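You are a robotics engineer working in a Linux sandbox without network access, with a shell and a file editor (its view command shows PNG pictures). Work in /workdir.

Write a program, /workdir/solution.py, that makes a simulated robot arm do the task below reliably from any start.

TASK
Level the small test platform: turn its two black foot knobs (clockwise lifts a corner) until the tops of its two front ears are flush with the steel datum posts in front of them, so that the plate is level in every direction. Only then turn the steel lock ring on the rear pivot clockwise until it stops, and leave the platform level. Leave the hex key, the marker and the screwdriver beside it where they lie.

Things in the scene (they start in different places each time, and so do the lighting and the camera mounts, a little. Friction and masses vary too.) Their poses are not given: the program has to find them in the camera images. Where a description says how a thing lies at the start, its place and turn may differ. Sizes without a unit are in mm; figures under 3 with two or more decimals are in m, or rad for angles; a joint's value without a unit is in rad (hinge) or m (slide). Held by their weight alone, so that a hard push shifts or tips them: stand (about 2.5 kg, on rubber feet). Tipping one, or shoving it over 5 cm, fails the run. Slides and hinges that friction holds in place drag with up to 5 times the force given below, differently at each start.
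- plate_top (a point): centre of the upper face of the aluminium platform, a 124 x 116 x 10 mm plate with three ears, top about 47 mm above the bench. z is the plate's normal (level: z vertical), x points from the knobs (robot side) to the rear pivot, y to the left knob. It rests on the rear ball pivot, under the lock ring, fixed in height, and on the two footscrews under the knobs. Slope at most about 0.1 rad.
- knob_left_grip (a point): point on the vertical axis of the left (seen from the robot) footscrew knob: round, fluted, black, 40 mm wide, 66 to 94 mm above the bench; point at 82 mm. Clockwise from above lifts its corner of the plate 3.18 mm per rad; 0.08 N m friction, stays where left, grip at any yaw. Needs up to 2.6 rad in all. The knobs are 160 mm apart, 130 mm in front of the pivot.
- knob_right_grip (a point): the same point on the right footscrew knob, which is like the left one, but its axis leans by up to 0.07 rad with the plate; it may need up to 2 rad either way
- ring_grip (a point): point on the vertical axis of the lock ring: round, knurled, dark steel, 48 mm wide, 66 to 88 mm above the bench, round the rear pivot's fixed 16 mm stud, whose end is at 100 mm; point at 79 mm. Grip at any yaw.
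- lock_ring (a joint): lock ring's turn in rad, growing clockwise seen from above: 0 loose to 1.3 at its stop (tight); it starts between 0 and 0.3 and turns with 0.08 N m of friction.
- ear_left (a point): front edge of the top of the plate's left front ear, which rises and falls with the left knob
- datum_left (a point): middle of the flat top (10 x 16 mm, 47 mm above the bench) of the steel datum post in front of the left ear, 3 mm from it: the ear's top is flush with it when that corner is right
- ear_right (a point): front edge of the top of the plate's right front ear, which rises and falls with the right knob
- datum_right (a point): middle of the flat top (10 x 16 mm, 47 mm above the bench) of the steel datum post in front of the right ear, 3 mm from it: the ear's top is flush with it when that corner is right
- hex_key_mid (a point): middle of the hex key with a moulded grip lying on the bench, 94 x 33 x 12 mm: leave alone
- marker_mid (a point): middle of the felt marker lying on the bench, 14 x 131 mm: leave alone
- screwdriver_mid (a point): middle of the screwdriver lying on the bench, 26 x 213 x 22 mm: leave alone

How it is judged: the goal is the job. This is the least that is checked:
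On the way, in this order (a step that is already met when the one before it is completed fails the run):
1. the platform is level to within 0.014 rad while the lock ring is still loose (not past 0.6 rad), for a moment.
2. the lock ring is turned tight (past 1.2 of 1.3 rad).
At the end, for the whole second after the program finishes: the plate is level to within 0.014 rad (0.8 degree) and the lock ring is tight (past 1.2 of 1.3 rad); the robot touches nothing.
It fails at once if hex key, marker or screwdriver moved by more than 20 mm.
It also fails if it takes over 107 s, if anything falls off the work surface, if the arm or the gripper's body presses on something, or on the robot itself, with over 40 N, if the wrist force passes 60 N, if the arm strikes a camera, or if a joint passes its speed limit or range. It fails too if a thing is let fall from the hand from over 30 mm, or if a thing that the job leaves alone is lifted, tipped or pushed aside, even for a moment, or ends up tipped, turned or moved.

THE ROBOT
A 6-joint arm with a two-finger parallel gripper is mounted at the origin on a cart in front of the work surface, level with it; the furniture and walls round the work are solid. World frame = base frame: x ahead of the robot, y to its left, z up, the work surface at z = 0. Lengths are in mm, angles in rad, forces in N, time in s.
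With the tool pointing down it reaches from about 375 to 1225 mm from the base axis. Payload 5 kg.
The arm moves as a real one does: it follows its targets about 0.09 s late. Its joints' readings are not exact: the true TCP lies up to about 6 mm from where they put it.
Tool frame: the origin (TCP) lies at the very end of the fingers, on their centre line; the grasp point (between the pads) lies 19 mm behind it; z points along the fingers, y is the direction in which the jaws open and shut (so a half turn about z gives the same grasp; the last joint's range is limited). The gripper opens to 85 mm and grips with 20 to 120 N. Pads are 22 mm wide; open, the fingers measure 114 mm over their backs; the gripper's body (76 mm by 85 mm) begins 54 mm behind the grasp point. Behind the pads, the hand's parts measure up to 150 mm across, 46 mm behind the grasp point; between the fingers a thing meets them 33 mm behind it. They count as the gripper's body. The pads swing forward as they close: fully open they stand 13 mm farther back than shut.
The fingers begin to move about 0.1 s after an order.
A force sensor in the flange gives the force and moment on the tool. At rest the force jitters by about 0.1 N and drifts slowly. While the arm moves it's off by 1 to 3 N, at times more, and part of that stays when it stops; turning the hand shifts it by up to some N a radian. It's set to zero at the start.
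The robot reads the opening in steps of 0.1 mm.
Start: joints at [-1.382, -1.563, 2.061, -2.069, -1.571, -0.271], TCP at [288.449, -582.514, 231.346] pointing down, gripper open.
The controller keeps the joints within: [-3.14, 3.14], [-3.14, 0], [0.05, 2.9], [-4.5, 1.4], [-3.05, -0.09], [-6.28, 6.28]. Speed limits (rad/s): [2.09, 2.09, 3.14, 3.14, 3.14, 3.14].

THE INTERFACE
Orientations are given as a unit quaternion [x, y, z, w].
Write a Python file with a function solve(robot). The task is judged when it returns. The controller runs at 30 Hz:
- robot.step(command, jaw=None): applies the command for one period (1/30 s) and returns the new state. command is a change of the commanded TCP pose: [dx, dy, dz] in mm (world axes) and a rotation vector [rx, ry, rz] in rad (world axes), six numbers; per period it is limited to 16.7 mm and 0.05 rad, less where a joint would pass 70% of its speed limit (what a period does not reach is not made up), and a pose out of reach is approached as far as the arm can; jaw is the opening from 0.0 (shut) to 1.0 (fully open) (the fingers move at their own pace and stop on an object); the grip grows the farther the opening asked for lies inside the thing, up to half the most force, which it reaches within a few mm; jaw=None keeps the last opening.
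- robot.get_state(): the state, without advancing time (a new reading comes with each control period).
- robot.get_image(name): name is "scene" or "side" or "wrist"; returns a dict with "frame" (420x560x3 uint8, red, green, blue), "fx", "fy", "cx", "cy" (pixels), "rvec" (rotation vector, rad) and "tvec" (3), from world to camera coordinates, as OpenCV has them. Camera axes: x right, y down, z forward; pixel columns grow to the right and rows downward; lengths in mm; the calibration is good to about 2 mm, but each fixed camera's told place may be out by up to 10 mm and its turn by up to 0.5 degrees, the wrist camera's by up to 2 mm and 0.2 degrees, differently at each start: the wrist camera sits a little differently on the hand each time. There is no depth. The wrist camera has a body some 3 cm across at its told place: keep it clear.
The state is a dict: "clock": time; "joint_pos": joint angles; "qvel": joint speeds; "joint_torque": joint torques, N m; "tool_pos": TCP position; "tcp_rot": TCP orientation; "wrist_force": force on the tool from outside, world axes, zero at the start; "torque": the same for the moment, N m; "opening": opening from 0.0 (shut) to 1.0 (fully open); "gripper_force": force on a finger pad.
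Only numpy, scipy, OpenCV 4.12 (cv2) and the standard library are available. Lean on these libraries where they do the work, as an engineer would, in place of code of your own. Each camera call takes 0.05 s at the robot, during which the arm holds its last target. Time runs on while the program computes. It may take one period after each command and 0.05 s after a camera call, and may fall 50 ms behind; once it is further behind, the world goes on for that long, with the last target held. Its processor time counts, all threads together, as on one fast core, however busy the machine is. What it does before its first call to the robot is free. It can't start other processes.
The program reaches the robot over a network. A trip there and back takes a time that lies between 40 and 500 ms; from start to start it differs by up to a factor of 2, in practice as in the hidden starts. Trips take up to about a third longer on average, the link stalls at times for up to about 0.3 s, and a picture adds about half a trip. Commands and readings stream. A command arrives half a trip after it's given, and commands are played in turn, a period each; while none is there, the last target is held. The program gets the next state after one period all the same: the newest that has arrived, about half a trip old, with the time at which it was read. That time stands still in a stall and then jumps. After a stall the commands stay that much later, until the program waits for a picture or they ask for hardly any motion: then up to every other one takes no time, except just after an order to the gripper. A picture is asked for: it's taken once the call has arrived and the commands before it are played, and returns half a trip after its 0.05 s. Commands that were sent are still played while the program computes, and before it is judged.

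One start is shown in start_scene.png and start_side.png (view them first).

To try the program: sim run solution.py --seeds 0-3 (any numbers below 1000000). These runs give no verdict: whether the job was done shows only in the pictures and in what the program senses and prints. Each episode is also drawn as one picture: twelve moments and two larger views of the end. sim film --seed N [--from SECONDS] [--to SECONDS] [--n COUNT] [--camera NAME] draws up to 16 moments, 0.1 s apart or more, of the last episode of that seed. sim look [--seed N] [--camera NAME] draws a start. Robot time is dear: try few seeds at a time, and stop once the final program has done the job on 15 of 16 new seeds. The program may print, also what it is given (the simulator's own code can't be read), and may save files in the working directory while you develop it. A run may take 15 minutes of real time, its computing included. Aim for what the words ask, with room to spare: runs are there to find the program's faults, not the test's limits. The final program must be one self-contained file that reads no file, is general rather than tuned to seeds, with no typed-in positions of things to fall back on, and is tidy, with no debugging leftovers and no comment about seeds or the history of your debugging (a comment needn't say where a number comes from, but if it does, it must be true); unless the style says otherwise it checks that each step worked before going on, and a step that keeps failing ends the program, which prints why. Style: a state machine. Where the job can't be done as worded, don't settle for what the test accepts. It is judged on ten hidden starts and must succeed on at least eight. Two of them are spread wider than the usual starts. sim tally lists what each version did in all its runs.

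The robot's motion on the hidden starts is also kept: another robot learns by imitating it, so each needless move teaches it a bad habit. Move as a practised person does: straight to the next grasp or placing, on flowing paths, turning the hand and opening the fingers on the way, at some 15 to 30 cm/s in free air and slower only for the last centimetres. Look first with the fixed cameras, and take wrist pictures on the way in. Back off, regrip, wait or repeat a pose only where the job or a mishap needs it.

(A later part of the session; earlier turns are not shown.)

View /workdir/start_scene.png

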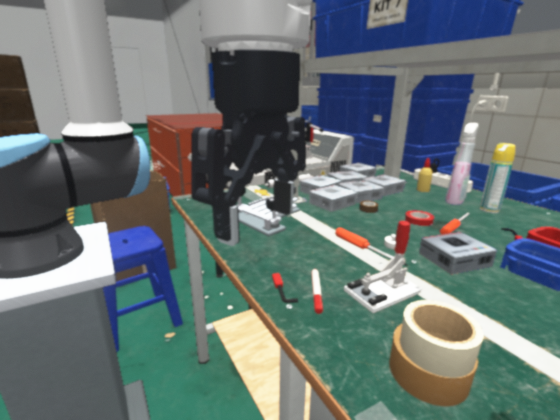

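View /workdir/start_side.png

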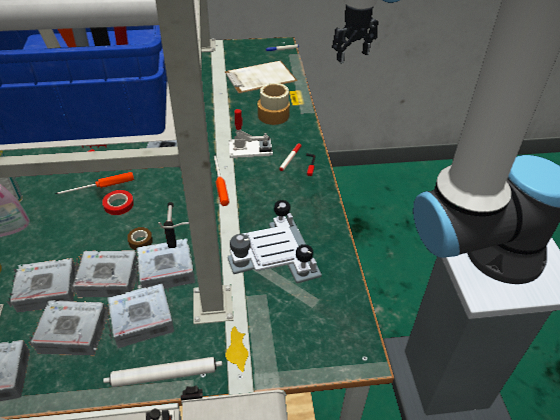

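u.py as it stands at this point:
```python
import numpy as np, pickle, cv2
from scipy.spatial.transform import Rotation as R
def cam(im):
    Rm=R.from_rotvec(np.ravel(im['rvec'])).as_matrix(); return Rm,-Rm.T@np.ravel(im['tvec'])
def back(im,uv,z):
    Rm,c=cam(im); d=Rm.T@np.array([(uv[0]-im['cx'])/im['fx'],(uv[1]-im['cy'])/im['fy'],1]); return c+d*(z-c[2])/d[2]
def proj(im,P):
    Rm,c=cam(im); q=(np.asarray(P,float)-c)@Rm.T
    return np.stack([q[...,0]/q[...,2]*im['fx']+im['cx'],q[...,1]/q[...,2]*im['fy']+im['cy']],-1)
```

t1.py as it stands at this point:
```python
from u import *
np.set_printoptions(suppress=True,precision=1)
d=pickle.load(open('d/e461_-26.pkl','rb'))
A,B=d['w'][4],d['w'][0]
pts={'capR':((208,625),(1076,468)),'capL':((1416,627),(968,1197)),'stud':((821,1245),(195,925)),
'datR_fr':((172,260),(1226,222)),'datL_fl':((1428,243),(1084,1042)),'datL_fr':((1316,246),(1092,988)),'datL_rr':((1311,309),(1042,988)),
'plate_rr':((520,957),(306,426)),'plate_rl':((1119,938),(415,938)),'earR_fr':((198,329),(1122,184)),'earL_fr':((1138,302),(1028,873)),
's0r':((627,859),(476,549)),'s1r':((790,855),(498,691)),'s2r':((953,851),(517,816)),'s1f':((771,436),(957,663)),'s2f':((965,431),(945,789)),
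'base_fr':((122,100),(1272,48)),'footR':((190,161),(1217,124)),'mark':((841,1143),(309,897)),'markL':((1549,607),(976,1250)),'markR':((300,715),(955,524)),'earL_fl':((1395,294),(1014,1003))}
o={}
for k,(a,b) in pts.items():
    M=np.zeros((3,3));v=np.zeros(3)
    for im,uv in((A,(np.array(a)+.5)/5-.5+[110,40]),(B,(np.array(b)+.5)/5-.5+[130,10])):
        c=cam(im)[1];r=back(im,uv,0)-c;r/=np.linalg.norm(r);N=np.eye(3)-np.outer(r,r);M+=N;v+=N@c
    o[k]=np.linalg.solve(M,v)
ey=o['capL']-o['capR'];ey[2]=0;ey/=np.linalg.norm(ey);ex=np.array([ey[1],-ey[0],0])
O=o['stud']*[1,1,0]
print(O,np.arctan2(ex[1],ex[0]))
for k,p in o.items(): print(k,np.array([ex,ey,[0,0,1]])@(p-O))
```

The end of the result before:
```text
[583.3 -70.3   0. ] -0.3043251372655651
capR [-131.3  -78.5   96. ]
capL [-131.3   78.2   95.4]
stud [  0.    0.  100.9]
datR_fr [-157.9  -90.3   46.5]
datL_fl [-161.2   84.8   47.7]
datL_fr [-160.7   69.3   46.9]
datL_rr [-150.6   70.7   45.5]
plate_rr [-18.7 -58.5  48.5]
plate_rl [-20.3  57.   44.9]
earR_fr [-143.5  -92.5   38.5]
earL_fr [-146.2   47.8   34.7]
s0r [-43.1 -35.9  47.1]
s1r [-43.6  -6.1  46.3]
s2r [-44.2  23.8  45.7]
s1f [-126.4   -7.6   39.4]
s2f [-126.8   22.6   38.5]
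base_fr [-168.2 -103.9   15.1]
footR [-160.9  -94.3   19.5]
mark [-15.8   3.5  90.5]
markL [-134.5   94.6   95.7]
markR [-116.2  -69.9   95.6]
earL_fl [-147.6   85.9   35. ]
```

```bash
cd /workdir; cat > t2.py <<'E'
from u import *
d=pickle.load(open('d/e461_-26.pkl','rb'))
O=np.array([583.3,-70.3,0]);yaw=-0.3043-0.0
o=[]
for k,z in((7,15),(1,15),(7,42),(4,42)):
    im=d['w'][k]
    xs=np.arange(-190,50,.333);ys=np.arange(-130,130,.333);X,Y=np.meshgrid(xs,ys,indexing='ij')
    Z=np.full_like(X,z) if z<20 else 49+X*.08-Y*0.025
    P=R.from_euler('z',yaw).apply(np.stack([X,Y,Z],-1).reshape(-1,3))+O
    uv=proj(im,P).reshape(X.shape+(2,)).astype(np.float32)
    f=cv2.remap(im['frame'][:,:,::-1].copy(),uv[...,0],uv[...,1],cv2.INTER_CUBIC)
    for x in range(-180,50,20): cv2.line(f,(0,(x+190)*3),(800,(x+190)*3),(0,0,255),1);cv2.putText(f,str(x),(0,(x+190)*3),0,.4,(0,255,255))
    for y in range(-120,130,20): cv2.line(f,((y+130)*3,0),((y+130)*3,800),(0,0,255),1);cv2.putText(f,str(y),((y+130)*3,12),0,.4,(0,255,255))
    o.append(f)
cv2.imwrite('a.png',np.vstack([np.hstack(o[:2]),np.hstack(o[2:])]))
E
python3 t2.py
```

View /workdir/a.png

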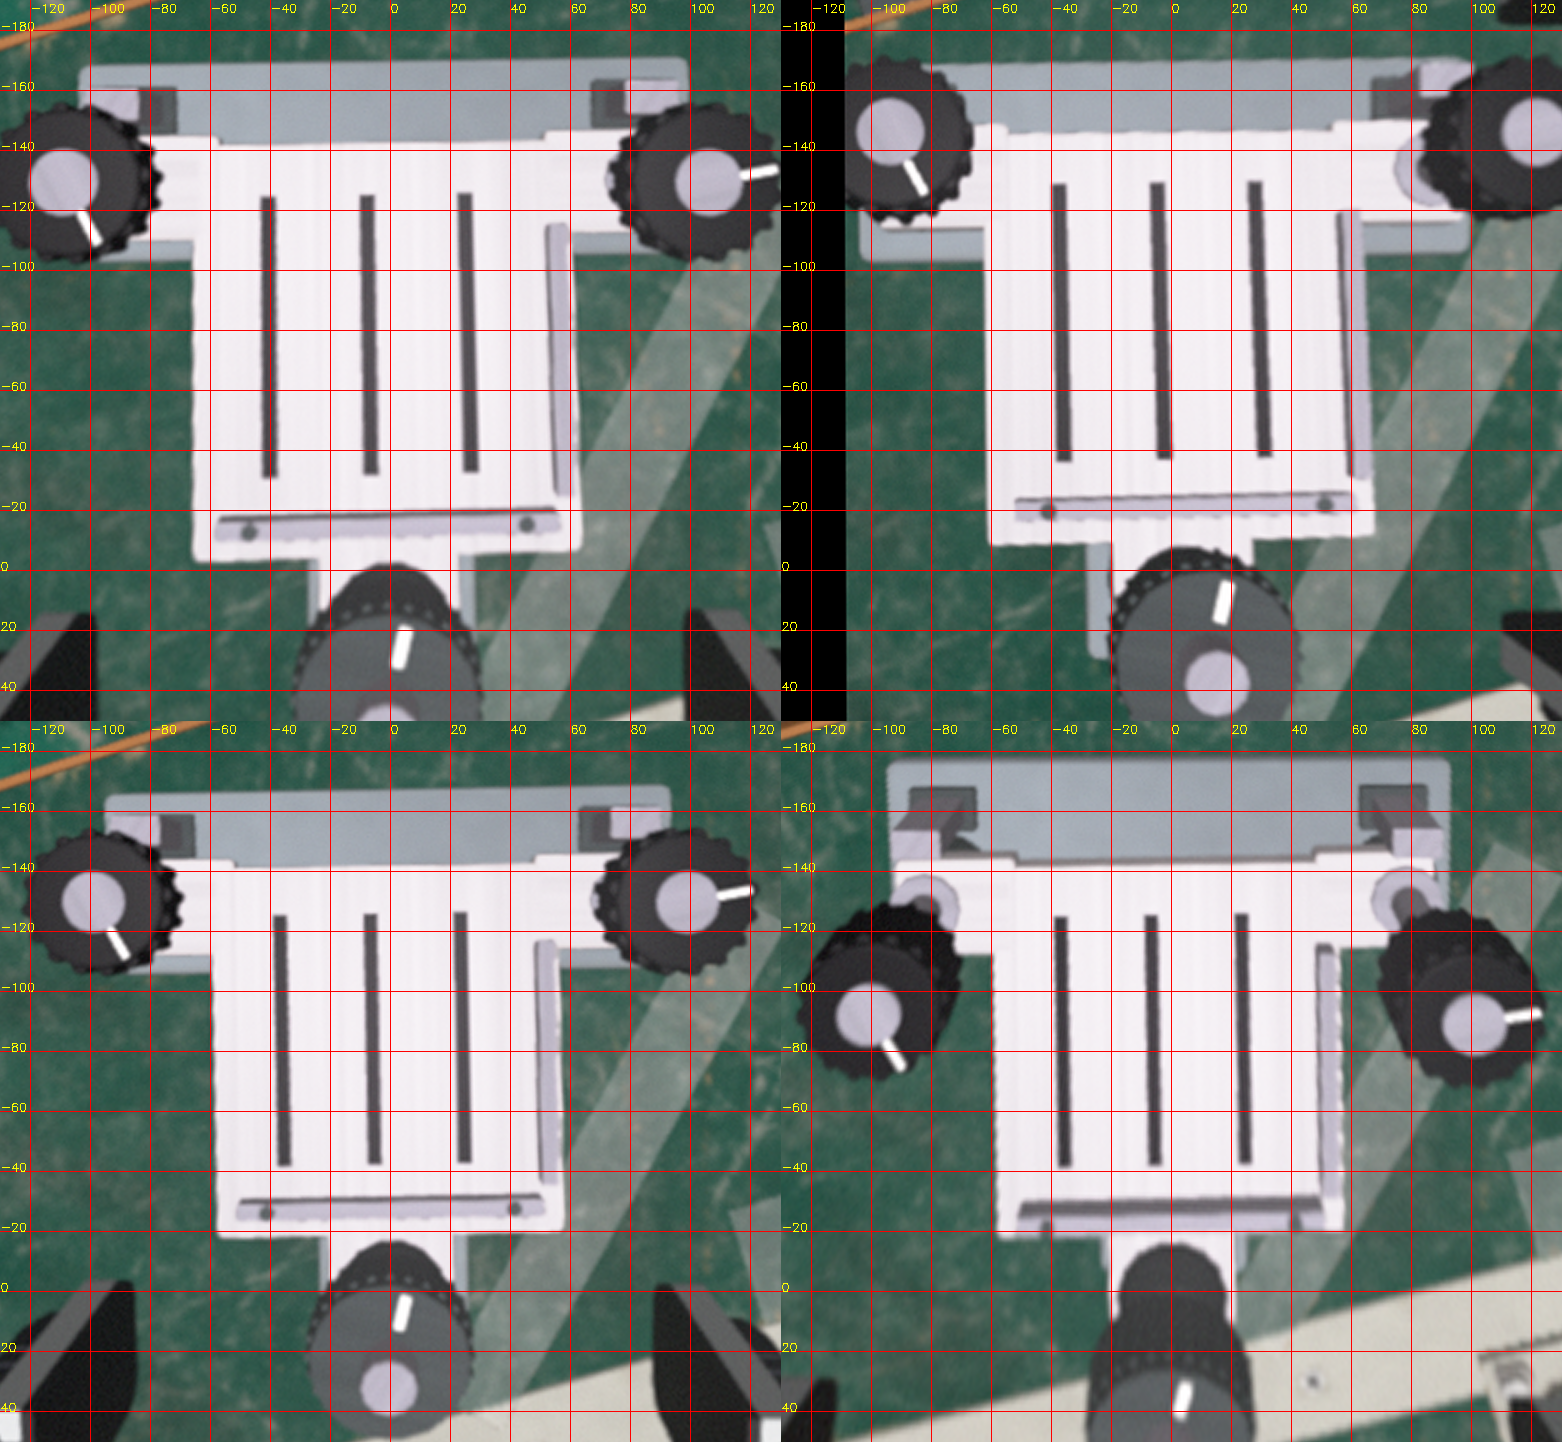

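```bash
cd /workdir; cat > ba.py <<'E'
from u import *
from scipy.optimize import least_squares
from scipy.ndimage import map_coordinates
import sys,glob
np.set_printoptions(suppress=True,precision=3,linewidth=170)
G=dict(pf=-142,pr=-18,pw=58,pz=47,sf=-126,sr=-42,s0=-36,s1=-6,s2=24,sw=2,sz=47.2,ef=-145,er=-114,ei=50,eo=90,df=-159,dr=-149,di=72,do=88,
 bf=-170,br=-104,bw=101,bz=15,capz=95.5,capr=8.5,studz=100,studr=8,piv=40,bias=0,k1=0,rw=20,kx=-130,ky=80,px=0.,fs=0.)
FIX=['pz','px']
def model(g):
    E=[]
    def seg(name,body,a,b,z,pol=1,m=2.0,n=None,h=0):
        E.append((name,body,np.r_[a,z],np.r_[b,z],pol,n,h))
    P=[];T=[];B=[];S=[];N=[];H=[]
    def line(name,body,a,b,z,n,pol=1,h=0):
        a=np.r_[a,z];b=np.r_[b,z];L=np.linalg.norm(b-a);t=(b-a)/L;m=min(2.,L*.35)
        for s in np.linspace(m,L-m,n): P.append(a+t*s);T.append(t);B.append(body);S.append(pol);N.append(name);H.append(h)
    def rect(name,body,x0,x1,y0,y1,z,nx,ny,pol=1,h=0):
        line(name+'-y',body,(x0,y0),(x1,y0),z,nx,pol,h);line(name+'+x',body,(x1,y0),(x1,y1),z,ny,pol,h);line(name+'+y',body,(x1,y1),(x0,y1),z,nx,pol,h);line(name+'-x',body,(x0,y1),(x0,y0),z,ny,pol,h)
    def circ(name,body,c,r,z,n):
        for a in np.arange(n)*2*np.pi/n: P.append([c[0]+r*np.cos(a),c[1]+r*np.sin(a),z]);T.append([-np.sin(a),np.cos(a),0]);B.append(body);S.append(1);N.append(name);H.append(0)
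    for k in('s0','s1','s2'): rect(k,1,g['sf'],g['sr'],g[k]-g['sw'],g[k]+g['sw'],g['sz'],14,2,-1)
    z=g['pz']
    line('pf',1,(g['pf'],48),(g['pf'],-48),z,16,h=10)
    line('p-y',1,(-112,-g['pw']),(g['pr'],-g['pw']),z,16,h=10)
    line('p+y',1,(g['pr'],g['pw']),(-32,g['pw']),z,3,h=10)
    line('pr',1,(g['pr'],-58),(g['pr'],-22),z,6,h=10);line('pr',1,(g['pr'],22),(g['pr'],58),z,6,h=10)
    line('ef',1,(g['ef'],90),(g['ef'],50),z,8,h=10);line('ef',1,(g['ef'],-50),(g['ef'],-90),z,8,h=10)
    line('er',1,(g['er'],-90),(g['er'],-60),z,6,h=10);line('er',1,(g['er'],60),(g['er'],90),z,6,h=10)
    rect('dL',0,g['df'],g['dr'],g['di'],g['do'],47,3,5,h=30);rect('dR',0,g['df'],g['dr'],-g['do'],-g['di'],47,3,5,h=30)
    line('bf',0,(g['bf'],96),(g['bf'],-96),g['bz'],30,h=10)
    line('b-y',0,(-166,-g['bw']),(-108,-g['bw']),g['bz'],10,h=10);line('b+y',0,(-108,g['bw']),(-166,g['bw']),g['bz'],10,h=10)
    line('br',0,(g['br'],-96),(g['br'],-60),g['bz'],6,h=10);line('br',0,(g['br'],60),(g['br'],96),g['bz'],6,h=10)
    circ('capL',0,(g['kx'],g['ky']),g['capr'],g['capz'],20);circ('capR',2,(g['kx'],-g['ky']),g['capr'],g['capz'],20);circ('stud',0,(0,0),g['studr'],g['studz'],20)
    return np.array(P,float),np.array(T,float),np.array(B),np.array(S),np.array(N),np.array(H)
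def place(g,P,T,B,e):
    # e: x,y,z,yaw,hL,hR,spin,capR dx,dy,dz
    piv=np.array([g['px'],0,g['piv']])
    a=(e[4]+e[5])/2/130; b=(e[4]-e[5])/160
    Rp=R.from_rotvec([b,a,e[6]]).as_matrix()
    P=P.copy();T=T.copy();m=B==1
    P[m]=(P[m]-piv)@Rp.T+piv;T[m]=T[m]@Rp.T
    P[B==2]+=e[7:10]
    return P,T,Rp,piv
def camS(im,e,dc):
    Rm,c=cam(im);Rz=R.from_euler('z',e[3]).as_matrix()
    return R.from_rotvec(dc[3:]).as_matrix()@Rm@Rz, Rz.T@(c+dc[:3]-e[:3])
def pr(im,C,P,g):
    q=(P-C[1])@C[0].T;n=q[:,:2]/q[:,2:];n=n*(1+g['fs']+g['k1']*(n**2).sum(1,keepdims=True))
    return n*im['fx']+[im['cx'],im['cy']]
def visible(P,B,c,Rp,piv,N):
    ok=np.ones(len(P),bool)
    def at(z):
        t=(z-P[:,2])/(c[2]-P[:,2]);return P[:,:2]+t[:,None]*(c[:2]-P[:,:2]),t>0.004
    for cx,cy,r,z0,z1 in((-130,80,24,64,94),(-130,-80,25,64,94),(0,0,27,64,88),(0,0,20,48,64),(-130,80,8,48,64),(-130,-80,8,48,64)):
        for z in np.linspace(z0,z1,6):
            q,t=at(z);ok&=~(t&(P[:,2]<90)&(np.hypot(q[:,0]-cx,q[:,1]-cy)<r))
    def box(x0,x1,y0,y1,z0,z1,who,pl):
        nonlocal ok
        p=(P-piv)@Rp+piv if pl else P; cc=(c-piv)@Rp+piv if pl else c
        for z in np.linspace(z0,z1,8):
            t=(z-p[:,2])/(cc[2]-p[:,2]);q=p+t[:,None]*(cc-p)
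            ok&=~(who&(t>-0.03)&(q[:,0]>x0-2)&(q[:,0]<x1+2)&(q[:,1]>y0-2)&(q[:,1]<y1+2))
    isd=np.char.startswith(N,'d')
    for s in(1,-1): box(-159,-149,80*s-8,80*s+8,15,47,~isd&(P[:,2]<60),0)
    box(-142,-18,-58,58,37,47,(B==0)&(P[:,2]<60),1);box(-146,-114,-90,90,37,47,(B==0)&(P[:,2]<20),1);box(-146,-114,-90,90,47,47,isd,1)
    box(-32,-25,-50,50,47,53,B==1,1);box(-116,-36,49,55,47,53,B==1,1)
    return ok
GM=np.zeros((420,560),np.uint8)
cv2.fillPoly(GM,[np.array([(0,325),(60,320),(105,295),(140,258),(180,258),(180,360),(370,360),(370,258),(412,258),(450,295),(500,320),(560,325),(560,420),(0,420)])],1)
def measure(im,g,e,dc,rng):
    P0,T0,B,S,N,H=model(g);P,T,Rp,piv=place(g,P0,T0,B,e);C=camS(im,e,dc)
    uv=pr(im,C,P,g);t=pr(im,C,P+T*.1,g)-uv;t/=np.linalg.norm(t,axis=1)[:,None]
    n=np.stack([-t[:,1],t[:,0]],1) # outward
    out=np.stack([T[:,1],-T[:,0],0*T[:,0]],1); n*=np.sign(((pr(im,C,P+out*.1,g)-uv)*n).sum(1))[:,None]
    side=((pr(im,C,P-H[:,None]*[0,0,1.],g)-uv)*n).sum(1)
    ok=visible(P,B,C[1],Rp,piv,N)&(uv>6).all(1)&(uv<[553,413]).all(1)
    ok&=GM[uv[:,1].clip(0,419).astype(int),uv[:,0].clip(0,559).astype(int)]==0
    ok&=(side<0.2)|(side>3)
    f=im['frame'][:,:,0].astype(float)
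    s=np.arange(-rng-2,rng+2.01,.25)
    prof=0
    for o in(-1,0,1):
        q=uv[:,None]+s[None,:,None]*n[:,None]+o*t[:,None];prof=prof+map_coordinates(f,[q[...,1],q[...,0]],order=1)/3
    gr=-(prof[:,4:]-prof[:,:-4])*S[:,None];s=s[2:-2]
    k=np.argmax(gr[:,6:-6]*np.exp(-.5*(s[6:-6]/(rng*1.))**2),1)+6;i=np.arange(len(k))
    w=gr[i[:,None],k[:,None]+np.arange(-6,7)];pk=w.max(1);w=np.clip(w-.4*pk[:,None],0,None)
    d=s[k]+(w*np.arange(-6,7)*.25).sum(1)/(w.sum(1)+1e-9)
    ok&=pk>12
    return ok,uv+d[:,None]*n,n,side
def run(eps,free,its=(6,4,2.5,2,2)):
    g=dict(G);keys=[k for k in g if k not in FIX] if free else []
    for it,rng in enumerate(its):
        M=[[measure(im,g,ep['e'],dc,rng) for im,dc in zip(ep['w'],ep['dc'])] for ep in eps]
        kk=keys if it>0 else []
        def unpack(x):
            gg=dict(g);gg.update(zip(kk,x));x=x[len(kk):];o=[]
            for ep in eps:
                n=len(ep['w']);o.append((x[:10],x[10:10+6*n].reshape(n,6)));x=x[10+6*n:]
            return gg,o
        def res(x,split=False):
            gg,o=unpack(x);P0,T0,B,S,N,H=model(gg);r=[];nm=[];pri=[]
            for ep,(e,dcs),Ms in zip(eps,o,M):
                P=place(gg,P0,T0,B,e)[0]
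                for im,dc,(ok,m,n,sd) in zip(ep['w'],dcs,Ms):
                    r.append((((pr(im,camS(im,e,dc),P,gg)-m)*n).sum(1)+gg['bias']*S)[ok]);nm.append(np.char.add(N,np.where(sd>3,'*',''))[ok])
                pri.append((dcs/[2,2,2,.005,.005,.005]).ravel()*.15)
            pri.append(np.array([(gg[k]-G[k])*.02 for k in kk]+[(gg['ky']-80)*30,(gg['kx']+130)*30]))
            if split: return np.concatenate(r),np.concatenate(nm)
            return np.concatenate(r+pri)
        x0=np.r_[[g[k] for k in kk],np.concatenate([np.r_[ep['e'],np.ravel(ep['dc'])] for ep in eps])]
        sol=least_squares(res,x0,loss='soft_l1' if it<2 else 'cauchy',f_scale=.3,x_scale='jac',max_nfev=12)
        g,o=unpack(sol.x)
        for ep,(e,dc) in zip(eps,o): ep['e'],ep['dc']=e,dc
        r,nm=res(sol.x,True);print(it,len(r),np.median(abs(r)),[ep['e'] for ep in eps])
    print({k:round(float(v),3) for k,v in g.items()})
    for n in np.unique(nm): print(n,(nm==n).sum(),round(np.median(r[nm==n]),2),round(np.std(r[nm==n]),2),end=' | ')
    return g
def draw(im,g,e,dc):
    ok,m,n,sd=measure(im,g,e,dc,2);P0,T0,B,S,N,H=model(g);uv=pr(im,camS(im,e,dc),place(g,P0,T0,B,e)[0],g)
    f=cv2.resize(im['frame'][:330,80:480,::-1],None,fx=2,fy=2,interpolation=cv2.INTER_CUBIC)
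    for p,o in zip(uv,ok): cv2.circle(f,tuple(np.round(((p-[80,0]+.5)*2-.5)*16).astype(int).tolist()),20,(0,0,255) if o else (255,128,0),-1,cv2.LINE_AA,4)
    return f
if __name__=='__main__':
    d=pickle.load(open('d/e461_-26.pkl','rb'))
    ep=dict(w=d['w'],e=np.array([583.3,-70.3,0,-0.29,-10,-7,0,0,2,0]),dc=np.zeros((14,6)))
    g=run([ep],True)
    print();print(ep['dc'])
    pickle.dump((g,ep['e'],ep['dc']),open('ba.pkl','wb'))
    I=[draw(ep['w'][k],g,ep['e'],ep['dc'][k]) for k in (0,4,7,11)]
    cv2.imwrite('a.png',np.vstack([np.hstack(I[:2]),np.hstack(I[2:])]))
E
time python3 ba.py
```

View /workdir/a.png

```text
0 3148 0.33014784743800385 [array([583.244, -70.156,   0.663,  -0.291, -12.041,  -5.903,  -0.004,  -1.626,   4.079,   0.205])]
1 3145 0.12557300443962838 [array([583.339, -70.229,   0.675,  -0.292, -12.144,  -6.672,  -0.002,  -2.207,   4.094,   0.265])]
2 3136 0.07061993306425868 [array([583.537, -70.073,   0.502,  -0.295, -12.152,  -7.826,   0.002,  -2.3  ,   3.852,  -0.132])]
3 3119 0.06775118236900113 [array([583.615, -69.996,   0.49 ,  -0.295, -12.112,  -7.869,   0.002,  -2.324,   3.793,  -0.255])]
4 3119 0.06763674551596122 [array([583.986, -69.043,   0.748,  -0.291, -12.096,  -7.855,   0.002,  -2.308,   3.791,  -0.278])]
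{'pf': -142.564, 'pr': -19.196, 'pw': 57.76, 'pz': 47.0, 'sf': -126.913, 'sr': -42.887, 's0': -34.933, 's1': -4.94, 's2': 25.043, 'sw': 2.497, 'sz': 48.458, 'ef': -145.545, 'er': -114.231, 'ei': 50.0, 'eo': 90.0, 'df': -159.479, 'dr': -150.158, 'di': 72.312, 'do': 87.809, 'bf': -170.162, 'br': -105.346, 'bw': 101.456, 'bz': 14.213, 'capz': 95.748, 'capr': 7.952, 'studz': 100.564, 'studr': 7.278, 'piv': 44.585, 'bias': 0.344, 'k1': 0.001, 'rw': 20.0, 'kx': -130.0, 'ky': 80.0, 'px': 0.0, 'fs': 0.0}
b+y 27 0.04 0.25 | b-y 22 -0.0 0.1 | b-y* 20 -0.1 0.3 | bf 199 0.0 0.09 | bf* 136 0.01 0.19 | br 22 -0.0 0.13 | capL 200 0.02 0.24 | capR 214 -0.07 0.38 | dL+x 21 -0.19 1.26 | dL+x* 3 -0.09 0.09 | dL+y 22 -0.1 0.49 | dL+y* 6 0.18 0.04 | dL-x 19 -0.04 0.65 | dL-x* 30 -0.04 0.09 | dL-y 10 0.1 0.26 | dL-y* 23 0.03 0.17 | dR+x 15 0.11 0.3 | dR+y 10 0.05 0.25 | dR+y* 20 -0.07 0.1 | dR-x 18 0.0 0.96 | dR-x* 25 0.0 0.13 | dR-y 13 -0.12 0.28 | dR-y* 8 0.16 0.06 | ef 34 -0.04 0.23 | ef* 52 0.0 0.15 | er 34 0.0 0.16 | p+y 21 -0.01 0.18 | p+y* 6 -0.18 0.17 | p-y 143 -0.01 0.11 | p-y* 31 0.01 0.08 | pf 59 0.04 0.16 | pf* 96 -0.01 0.09 | pr 93 -0.01 0.14 | s0+x 28 -0.01 0.09 | s0+y 180 -0.01 0.07 | s0-x 22 0.05 0.12 | s0-y 175 -0.01 0.07 | s1+x 24 0.03 0.08 | s1+y 187 -0.01 0.08 | s1-x 26 -0.0 0.1 | s1-y 187 0.0 0.08 | s2+x 26 -0.03 0.11 | s2+y 191 0.01 0.07 | s2-x 26 -0.04 0.06 | s2-y 191 -0.01 0.09 | stud 204 -0.0 0.26 | 
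[[ 1.328  0.741  0.267  0.004 -0.    -0.002]
 [ 0.864  1.189 -0.386  0.003 -0.002 -0.002]
 [ 1.088 -0.038 -0.167  0.004 -0.004 -0.004]
 [ 1.233  0.313 -0.236  0.005 -0.003 -0.003]
 [-0.197 -0.538  0.14  -0.002 -0.006 -0.004]
 [ 0.307 -0.108  0.367 -0.001 -0.006 -0.004]
 [-0.634 -0.498  0.268 -0.003 -0.005 -0.004]
 [ 0.01  -0.285  0.063 -0.002 -0.005 -0.003]
 [ 0.232 -0.077  0.15  -0.002 -0.005 -0.003]
 [-0.353 -0.268 -0.106 -0.001 -0.004 -0.003]
 [ 0.233 -0.228 -0.229  0.    -0.006 -0.003]
 [-1.531 -0.255 -0.377 -0.004 -0.003 -0.003]
 [-1.785  0.24  -0.052 -0.004 -0.001 -0.002]
 [-1.01  -0.087  0.298 -0.006 -0.001 -0.002]]

real	0m14.788s
user	0m30.577s
sys	0m0.150s
```

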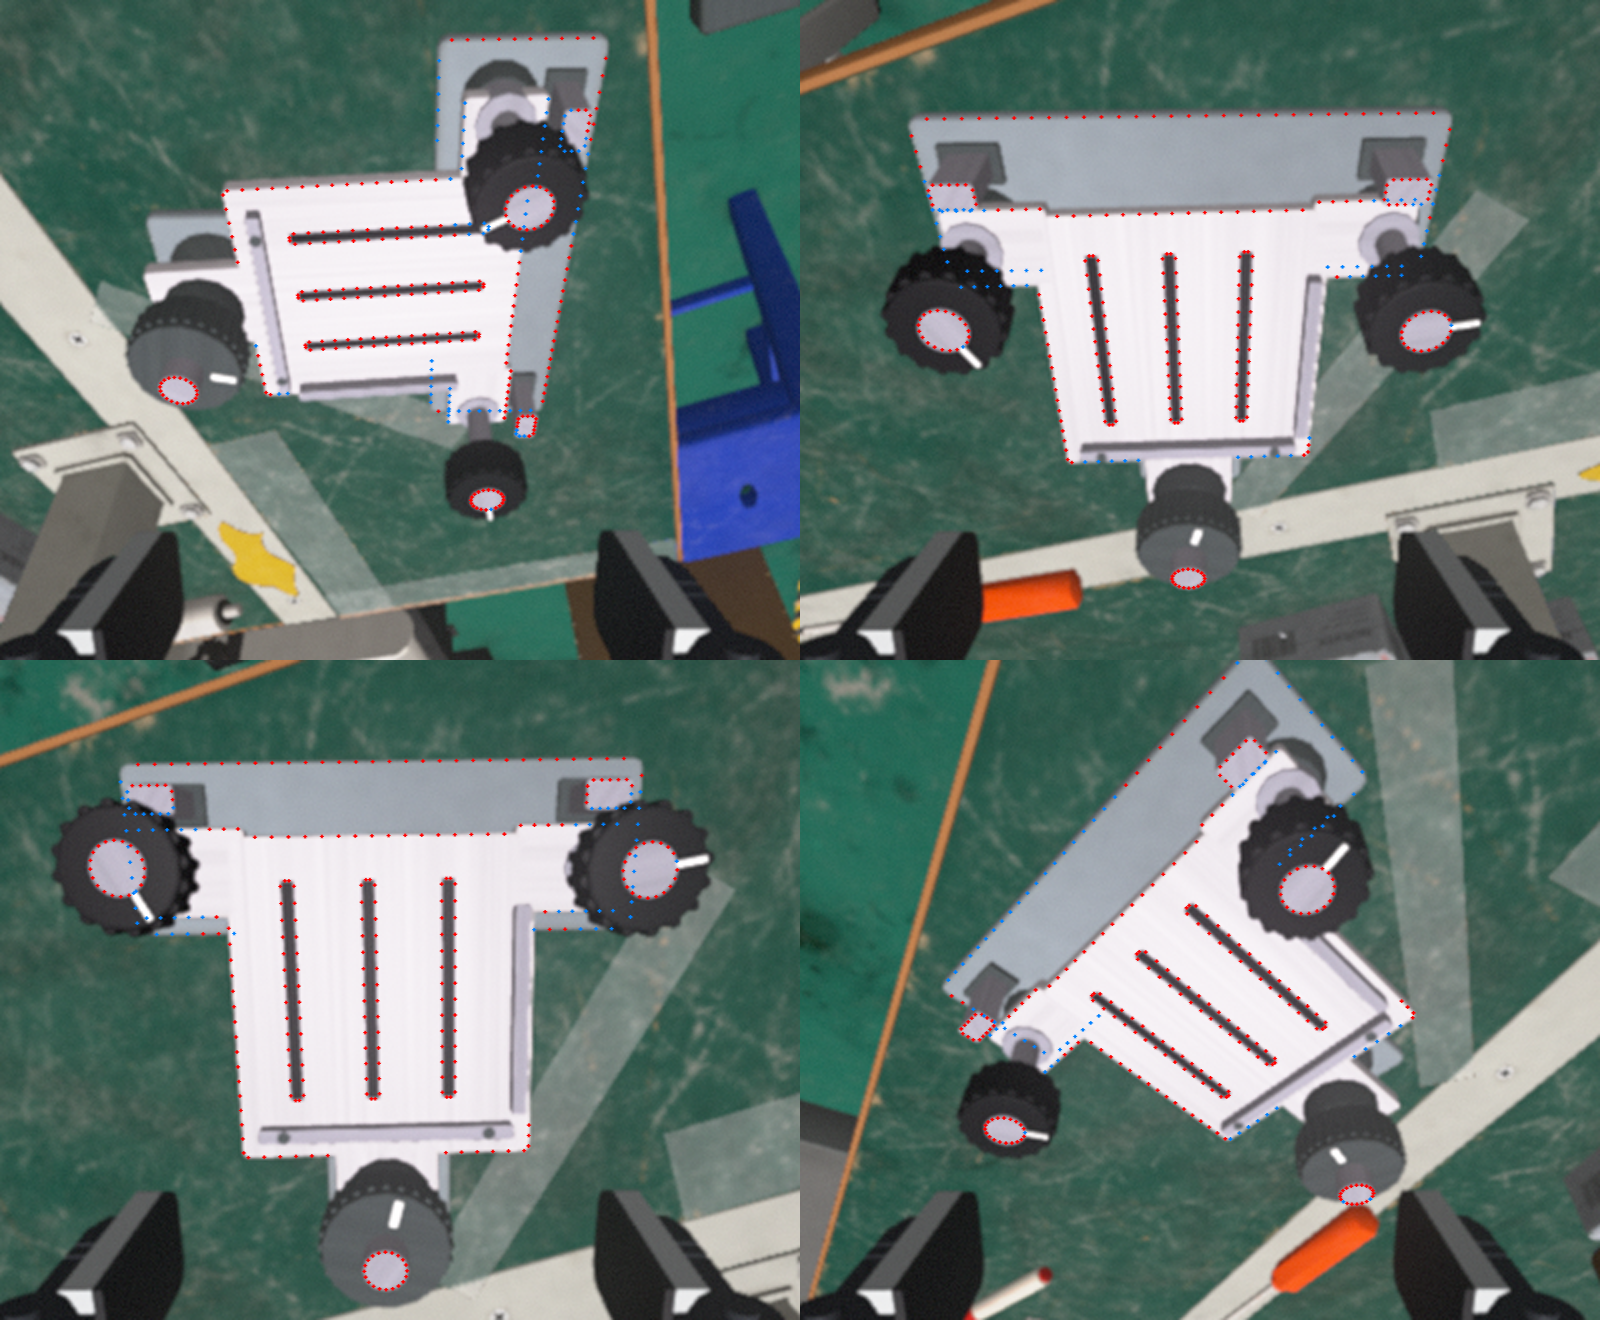

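```bash
cd /workdir; mkdir -p lk; time (for s in $(seq 100 139); do for c in wrist side; do f=$(sim look --seed $s --camera $c | awk '{print $2}'); mv $f lk/${c}_$s.png; done; done); python3 -c "
import cv2,numpy as np
I=[cv2.resize(cv2.imread(f'lk/wrist_{i}.png')[250:370,80:480],None,fx=2,fy=2,interpolation=cv2.INTER_CUBIC) for i in range(100,110)]
cv2.imwrite('a.png',np.vstack([np.hstack(I[i:i+2]) for i in range(0,10,2)]))
I=[cv2.imread(f'lk/side_{i}.png')[160:340,170:370] for i in range(100,140)]
cv2.imwrite('b.png',np.vstack([np.hstack(I[i:i+8]) for i in range(0,40,8)]))
"
```

View /workdir/a.png

View /workdir/b.png

```text

real	2m4.403s
user	0m2.633s
sys	0m0.619s
```

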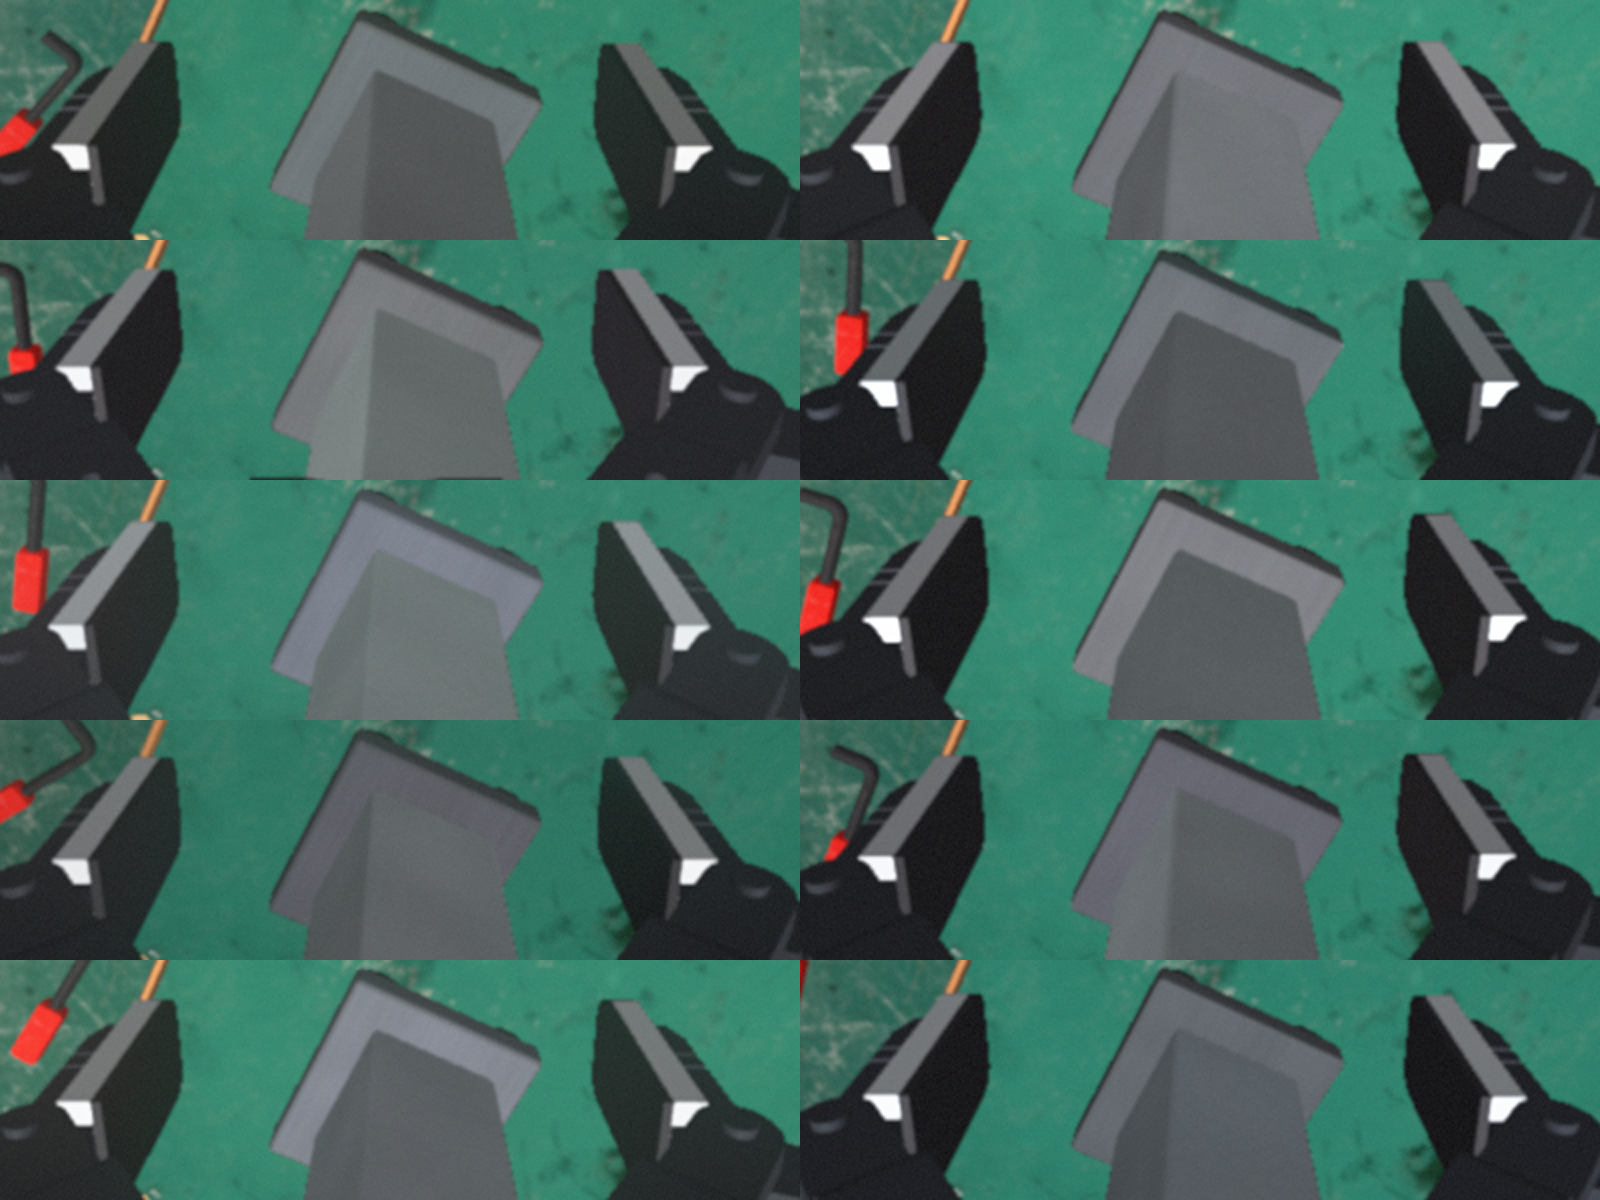

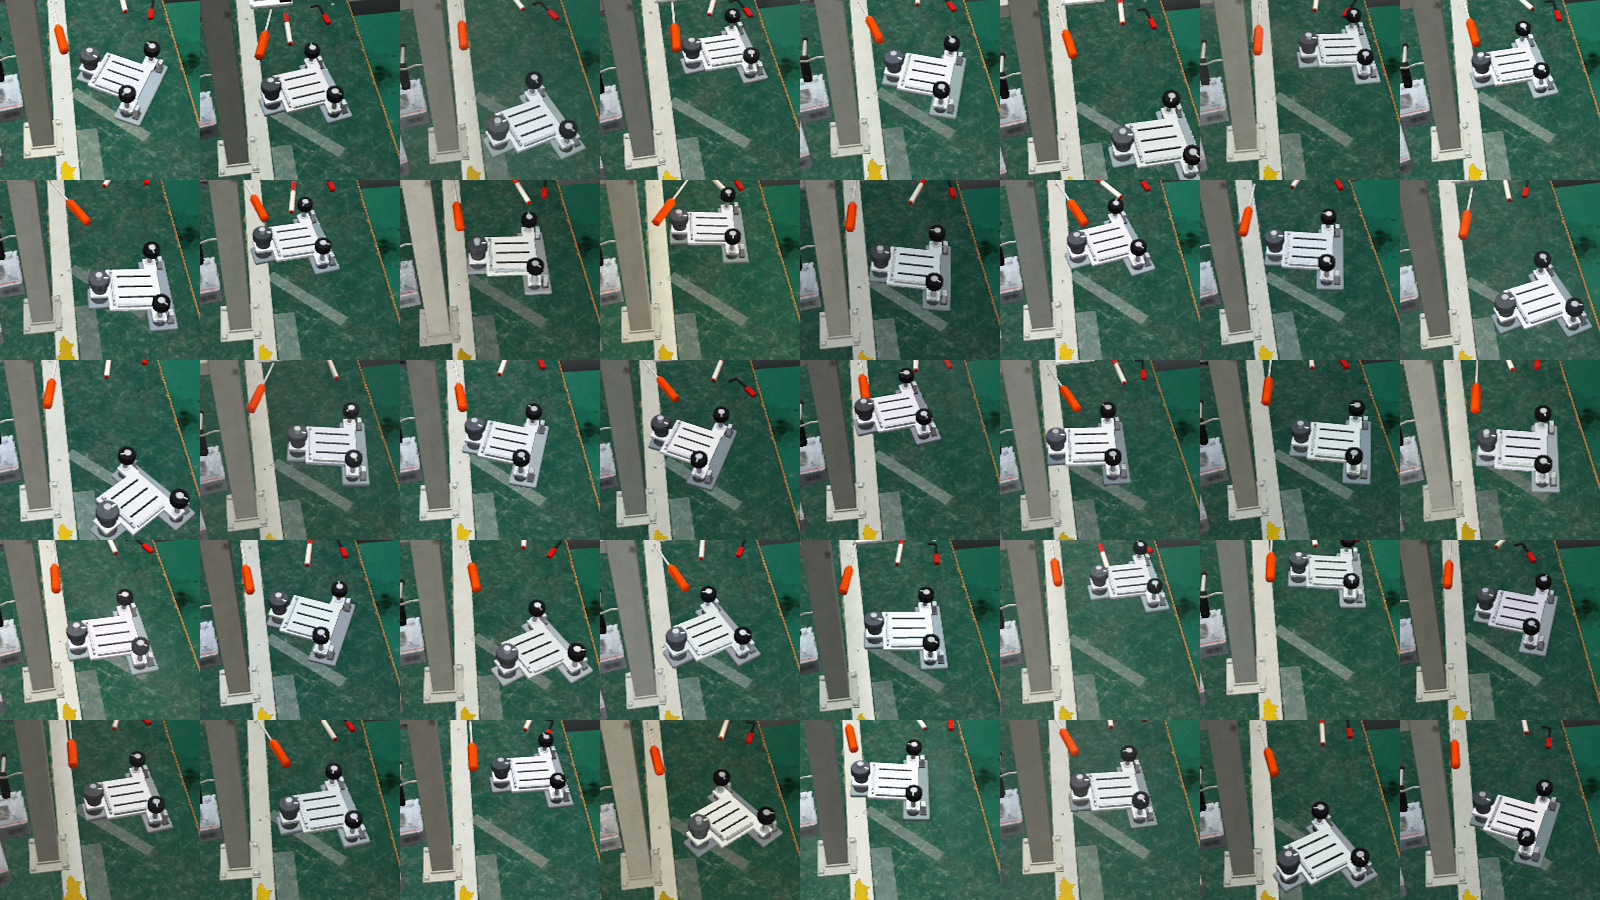

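```bash
cd /workdir; cat > t3.py <<'E'
from u import *
np.set_printoptions(suppress=True,precision=2)
def spots(f):
    o=[]
    for u,v in((118,326),(424,326)):
        w=f[v-16:v+17,u-16:u+17].min(2).astype(np.float32)
        top=cv2.blur(w,(3,3)).max()
        n,l,st,c=cv2.connectedComponentsWithStats((w>.75*top).astype(np.uint8))
        k=1+st[1:,4].argmax();o+=list(c[k]+[u-16,v-16])+[st[k,4],top]
    return o
A=np.array([spots(cv2.imread(f'lk/wrist_{i}.png')) for i in range(100,140)])
print(A[:12],A.mean(0),A.std(0),(A.max(0)+A.min(0))/2,A.max(0)-A.min(0))
d=pickle.load(open('d/e461_-26.pkl','rb'))
print(np.array([spots(w['frame']) for w in d['w']]))
g,e,dc=pickle.load(open('ba.pkl','rb'))
for w,s,c in zip(d['w'],d['st'],dc): print(R.from_quat(s['tcp_rot']).inv().apply(c[:3]),c[3:]*1000, R.from_quat(s['tcp_rot']).inv().apply(cam(w)[1]-s['tool_pos']))
w=d['w'][7];s=d['st'][7]
for uv in (A.mean(0)[:2],A.mean(0)[4:6]):
  for z in (-48,-50,-52): print(R.from_quat(s['tcp_rot']).inv().apply(back(w,uv,s['tool_pos'][2]-z)-s['tool_pos']))
E
python3 t3.py
```

```text
[[116.97 327.32 132.   248.89 423.96 327.6  137.   248.78]
 [117.38 327.63 150.   254.   425.48 326.68 140.   254.11]
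 [118.73 317.81 138.   246.11 421.45 317.52 128.   242.67]
 [121.08 325.8  146.   254.44 427.09 325.65 139.   254.11]
 [115.1  326.89 146.   235.89 422.77 327.51 126.   235.44]
 [122.94 323.76 143.   254.67 430.57 322.73 139.   254.78]
 [117.6  324.72 138.   234.56 426.32 324.63 133.   244.11]
 [120.42 322.83 139.   247.   425.47 321.59 135.   247.78]
 [118.94 325.39 132.   248.78 421.98 325.56 128.   246.  ]
 [122.94 322.01 145.   251.   430.91 322.95 141.   251.22]
 [116.36 328.81 155.   254.89 425.55 328.66 137.   244.56]
 [118.57 325.99 144.   242.33 425.78 325.5  132.   242.11]] [117.95 323.08 143.4  248.38 424.25 322.89 135.6  248.1 ] [2.87 3.34 8.11 6.7  3.47 3.34 8.87 6.32] [116.84 323.92 144.5  243.94 423.98 324.1  137.   244.72] [13.95 12.47 33.   22.11 13.87 13.16 42.   20.56]
[[120.07 319.72 129.   232.89 422.5  319.18 114.   241.22]
 [119.96 319.69 131.   235.89 422.45 319.19 111.   234.11]
 [120.07 319.72 129.   230.67 422.44 319.23 111.   236.  ]
 [120.   319.68 130.   236.   422.43 319.2  113.   240.89]
 [120.07 319.72 129.   232.33 422.4  319.19 112.   235.22]
 [120.07 319.72 129.   231.33 422.48 319.21 112.   234.  ]
 [120.   319.68 130.   231.44 422.48 319.21 112.   234.11]
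 [119.96 319.69 131.   234.44 422.52 319.24 111.   234.67]
 [119.96 319.69 131.   233.89 422.48 319.21 112.   233.78]
 [120.   319.68 130.   234.33 422.49 319.23 110.   234.  ]
 [119.96 319.69 131.   234.22 422.48 319.21 112.   234.  ]
 [119.96 319.69 131.   237.44 422.45 319.19 111.   234.89]
 [119.96 319.69 131.   241.11 422.52 319.24 111.   235.56]
 [119.96 319.69 131.   235.44 422.49 319.23 110.   233.67]]
[-1.1  -1.05  0.29] [ 3.71 -0.3  -2.44] [  74.36    3.53 -143.21]
[-1.39 -0.47  0.39] [ 2.52 -2.46 -1.88] [  74.25    3.54 -143.16]
[-0.75 -0.54  0.6 ] [ 3.93 -4.01 -3.67] [  74.39    3.52 -143.23]
[-0.97 -0.3   0.8 ] [ 5.36 -2.73 -3.35] [  74.41    3.53 -143.19]
[-0.04 -0.57 -0.14] [-1.73 -6.02 -3.93] [  74.38    3.56 -143.22]
[-0.45 -0.01 -0.19] [-0.75 -5.76 -4.37] [  74.39    3.49 -143.19]
[ 0.3  -0.66 -0.44] [-2.79 -4.65 -3.6 ] [  74.4     3.56 -143.22]
[-0.09 -0.27 -0.06] [-1.51 -5.21 -2.95] [  74.28    3.49 -143.21]
[-0.24 -0.   -0.15] [-2.28 -4.56 -2.68] [  74.36    3.52 -143.16]
[ 0.26 -0.36  0.11] [-1.49 -3.5  -2.53] [  74.41    3.56 -143.24]
[-0.29 -0.15  0.23] [ 0.25 -5.87 -2.72] [  74.36    3.5  -143.22]
[ 0.61 -1.47  0.1 ] [-3.59 -3.03 -2.52] [  74.41    3.53 -143.23]
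[ 0.26 -1.78 -0.05] [-4.47 -1.43 -1.61] [  74.35    3.55 -143.21]
[-0.07 -1.01 -0.3 ] [-5.8  -1.2  -1.76] [  74.27    3.55 -143.2 ]
[  7.34 -46.99 -48.  ]
[  8.75 -45.93 -50.  ]
[ 10.16 -44.87 -52.  ]
[  7.4   48.24 -48.  ]
[  8.8  47.3 -50. ]
[ 10.21  46.36 -52.  ]
```

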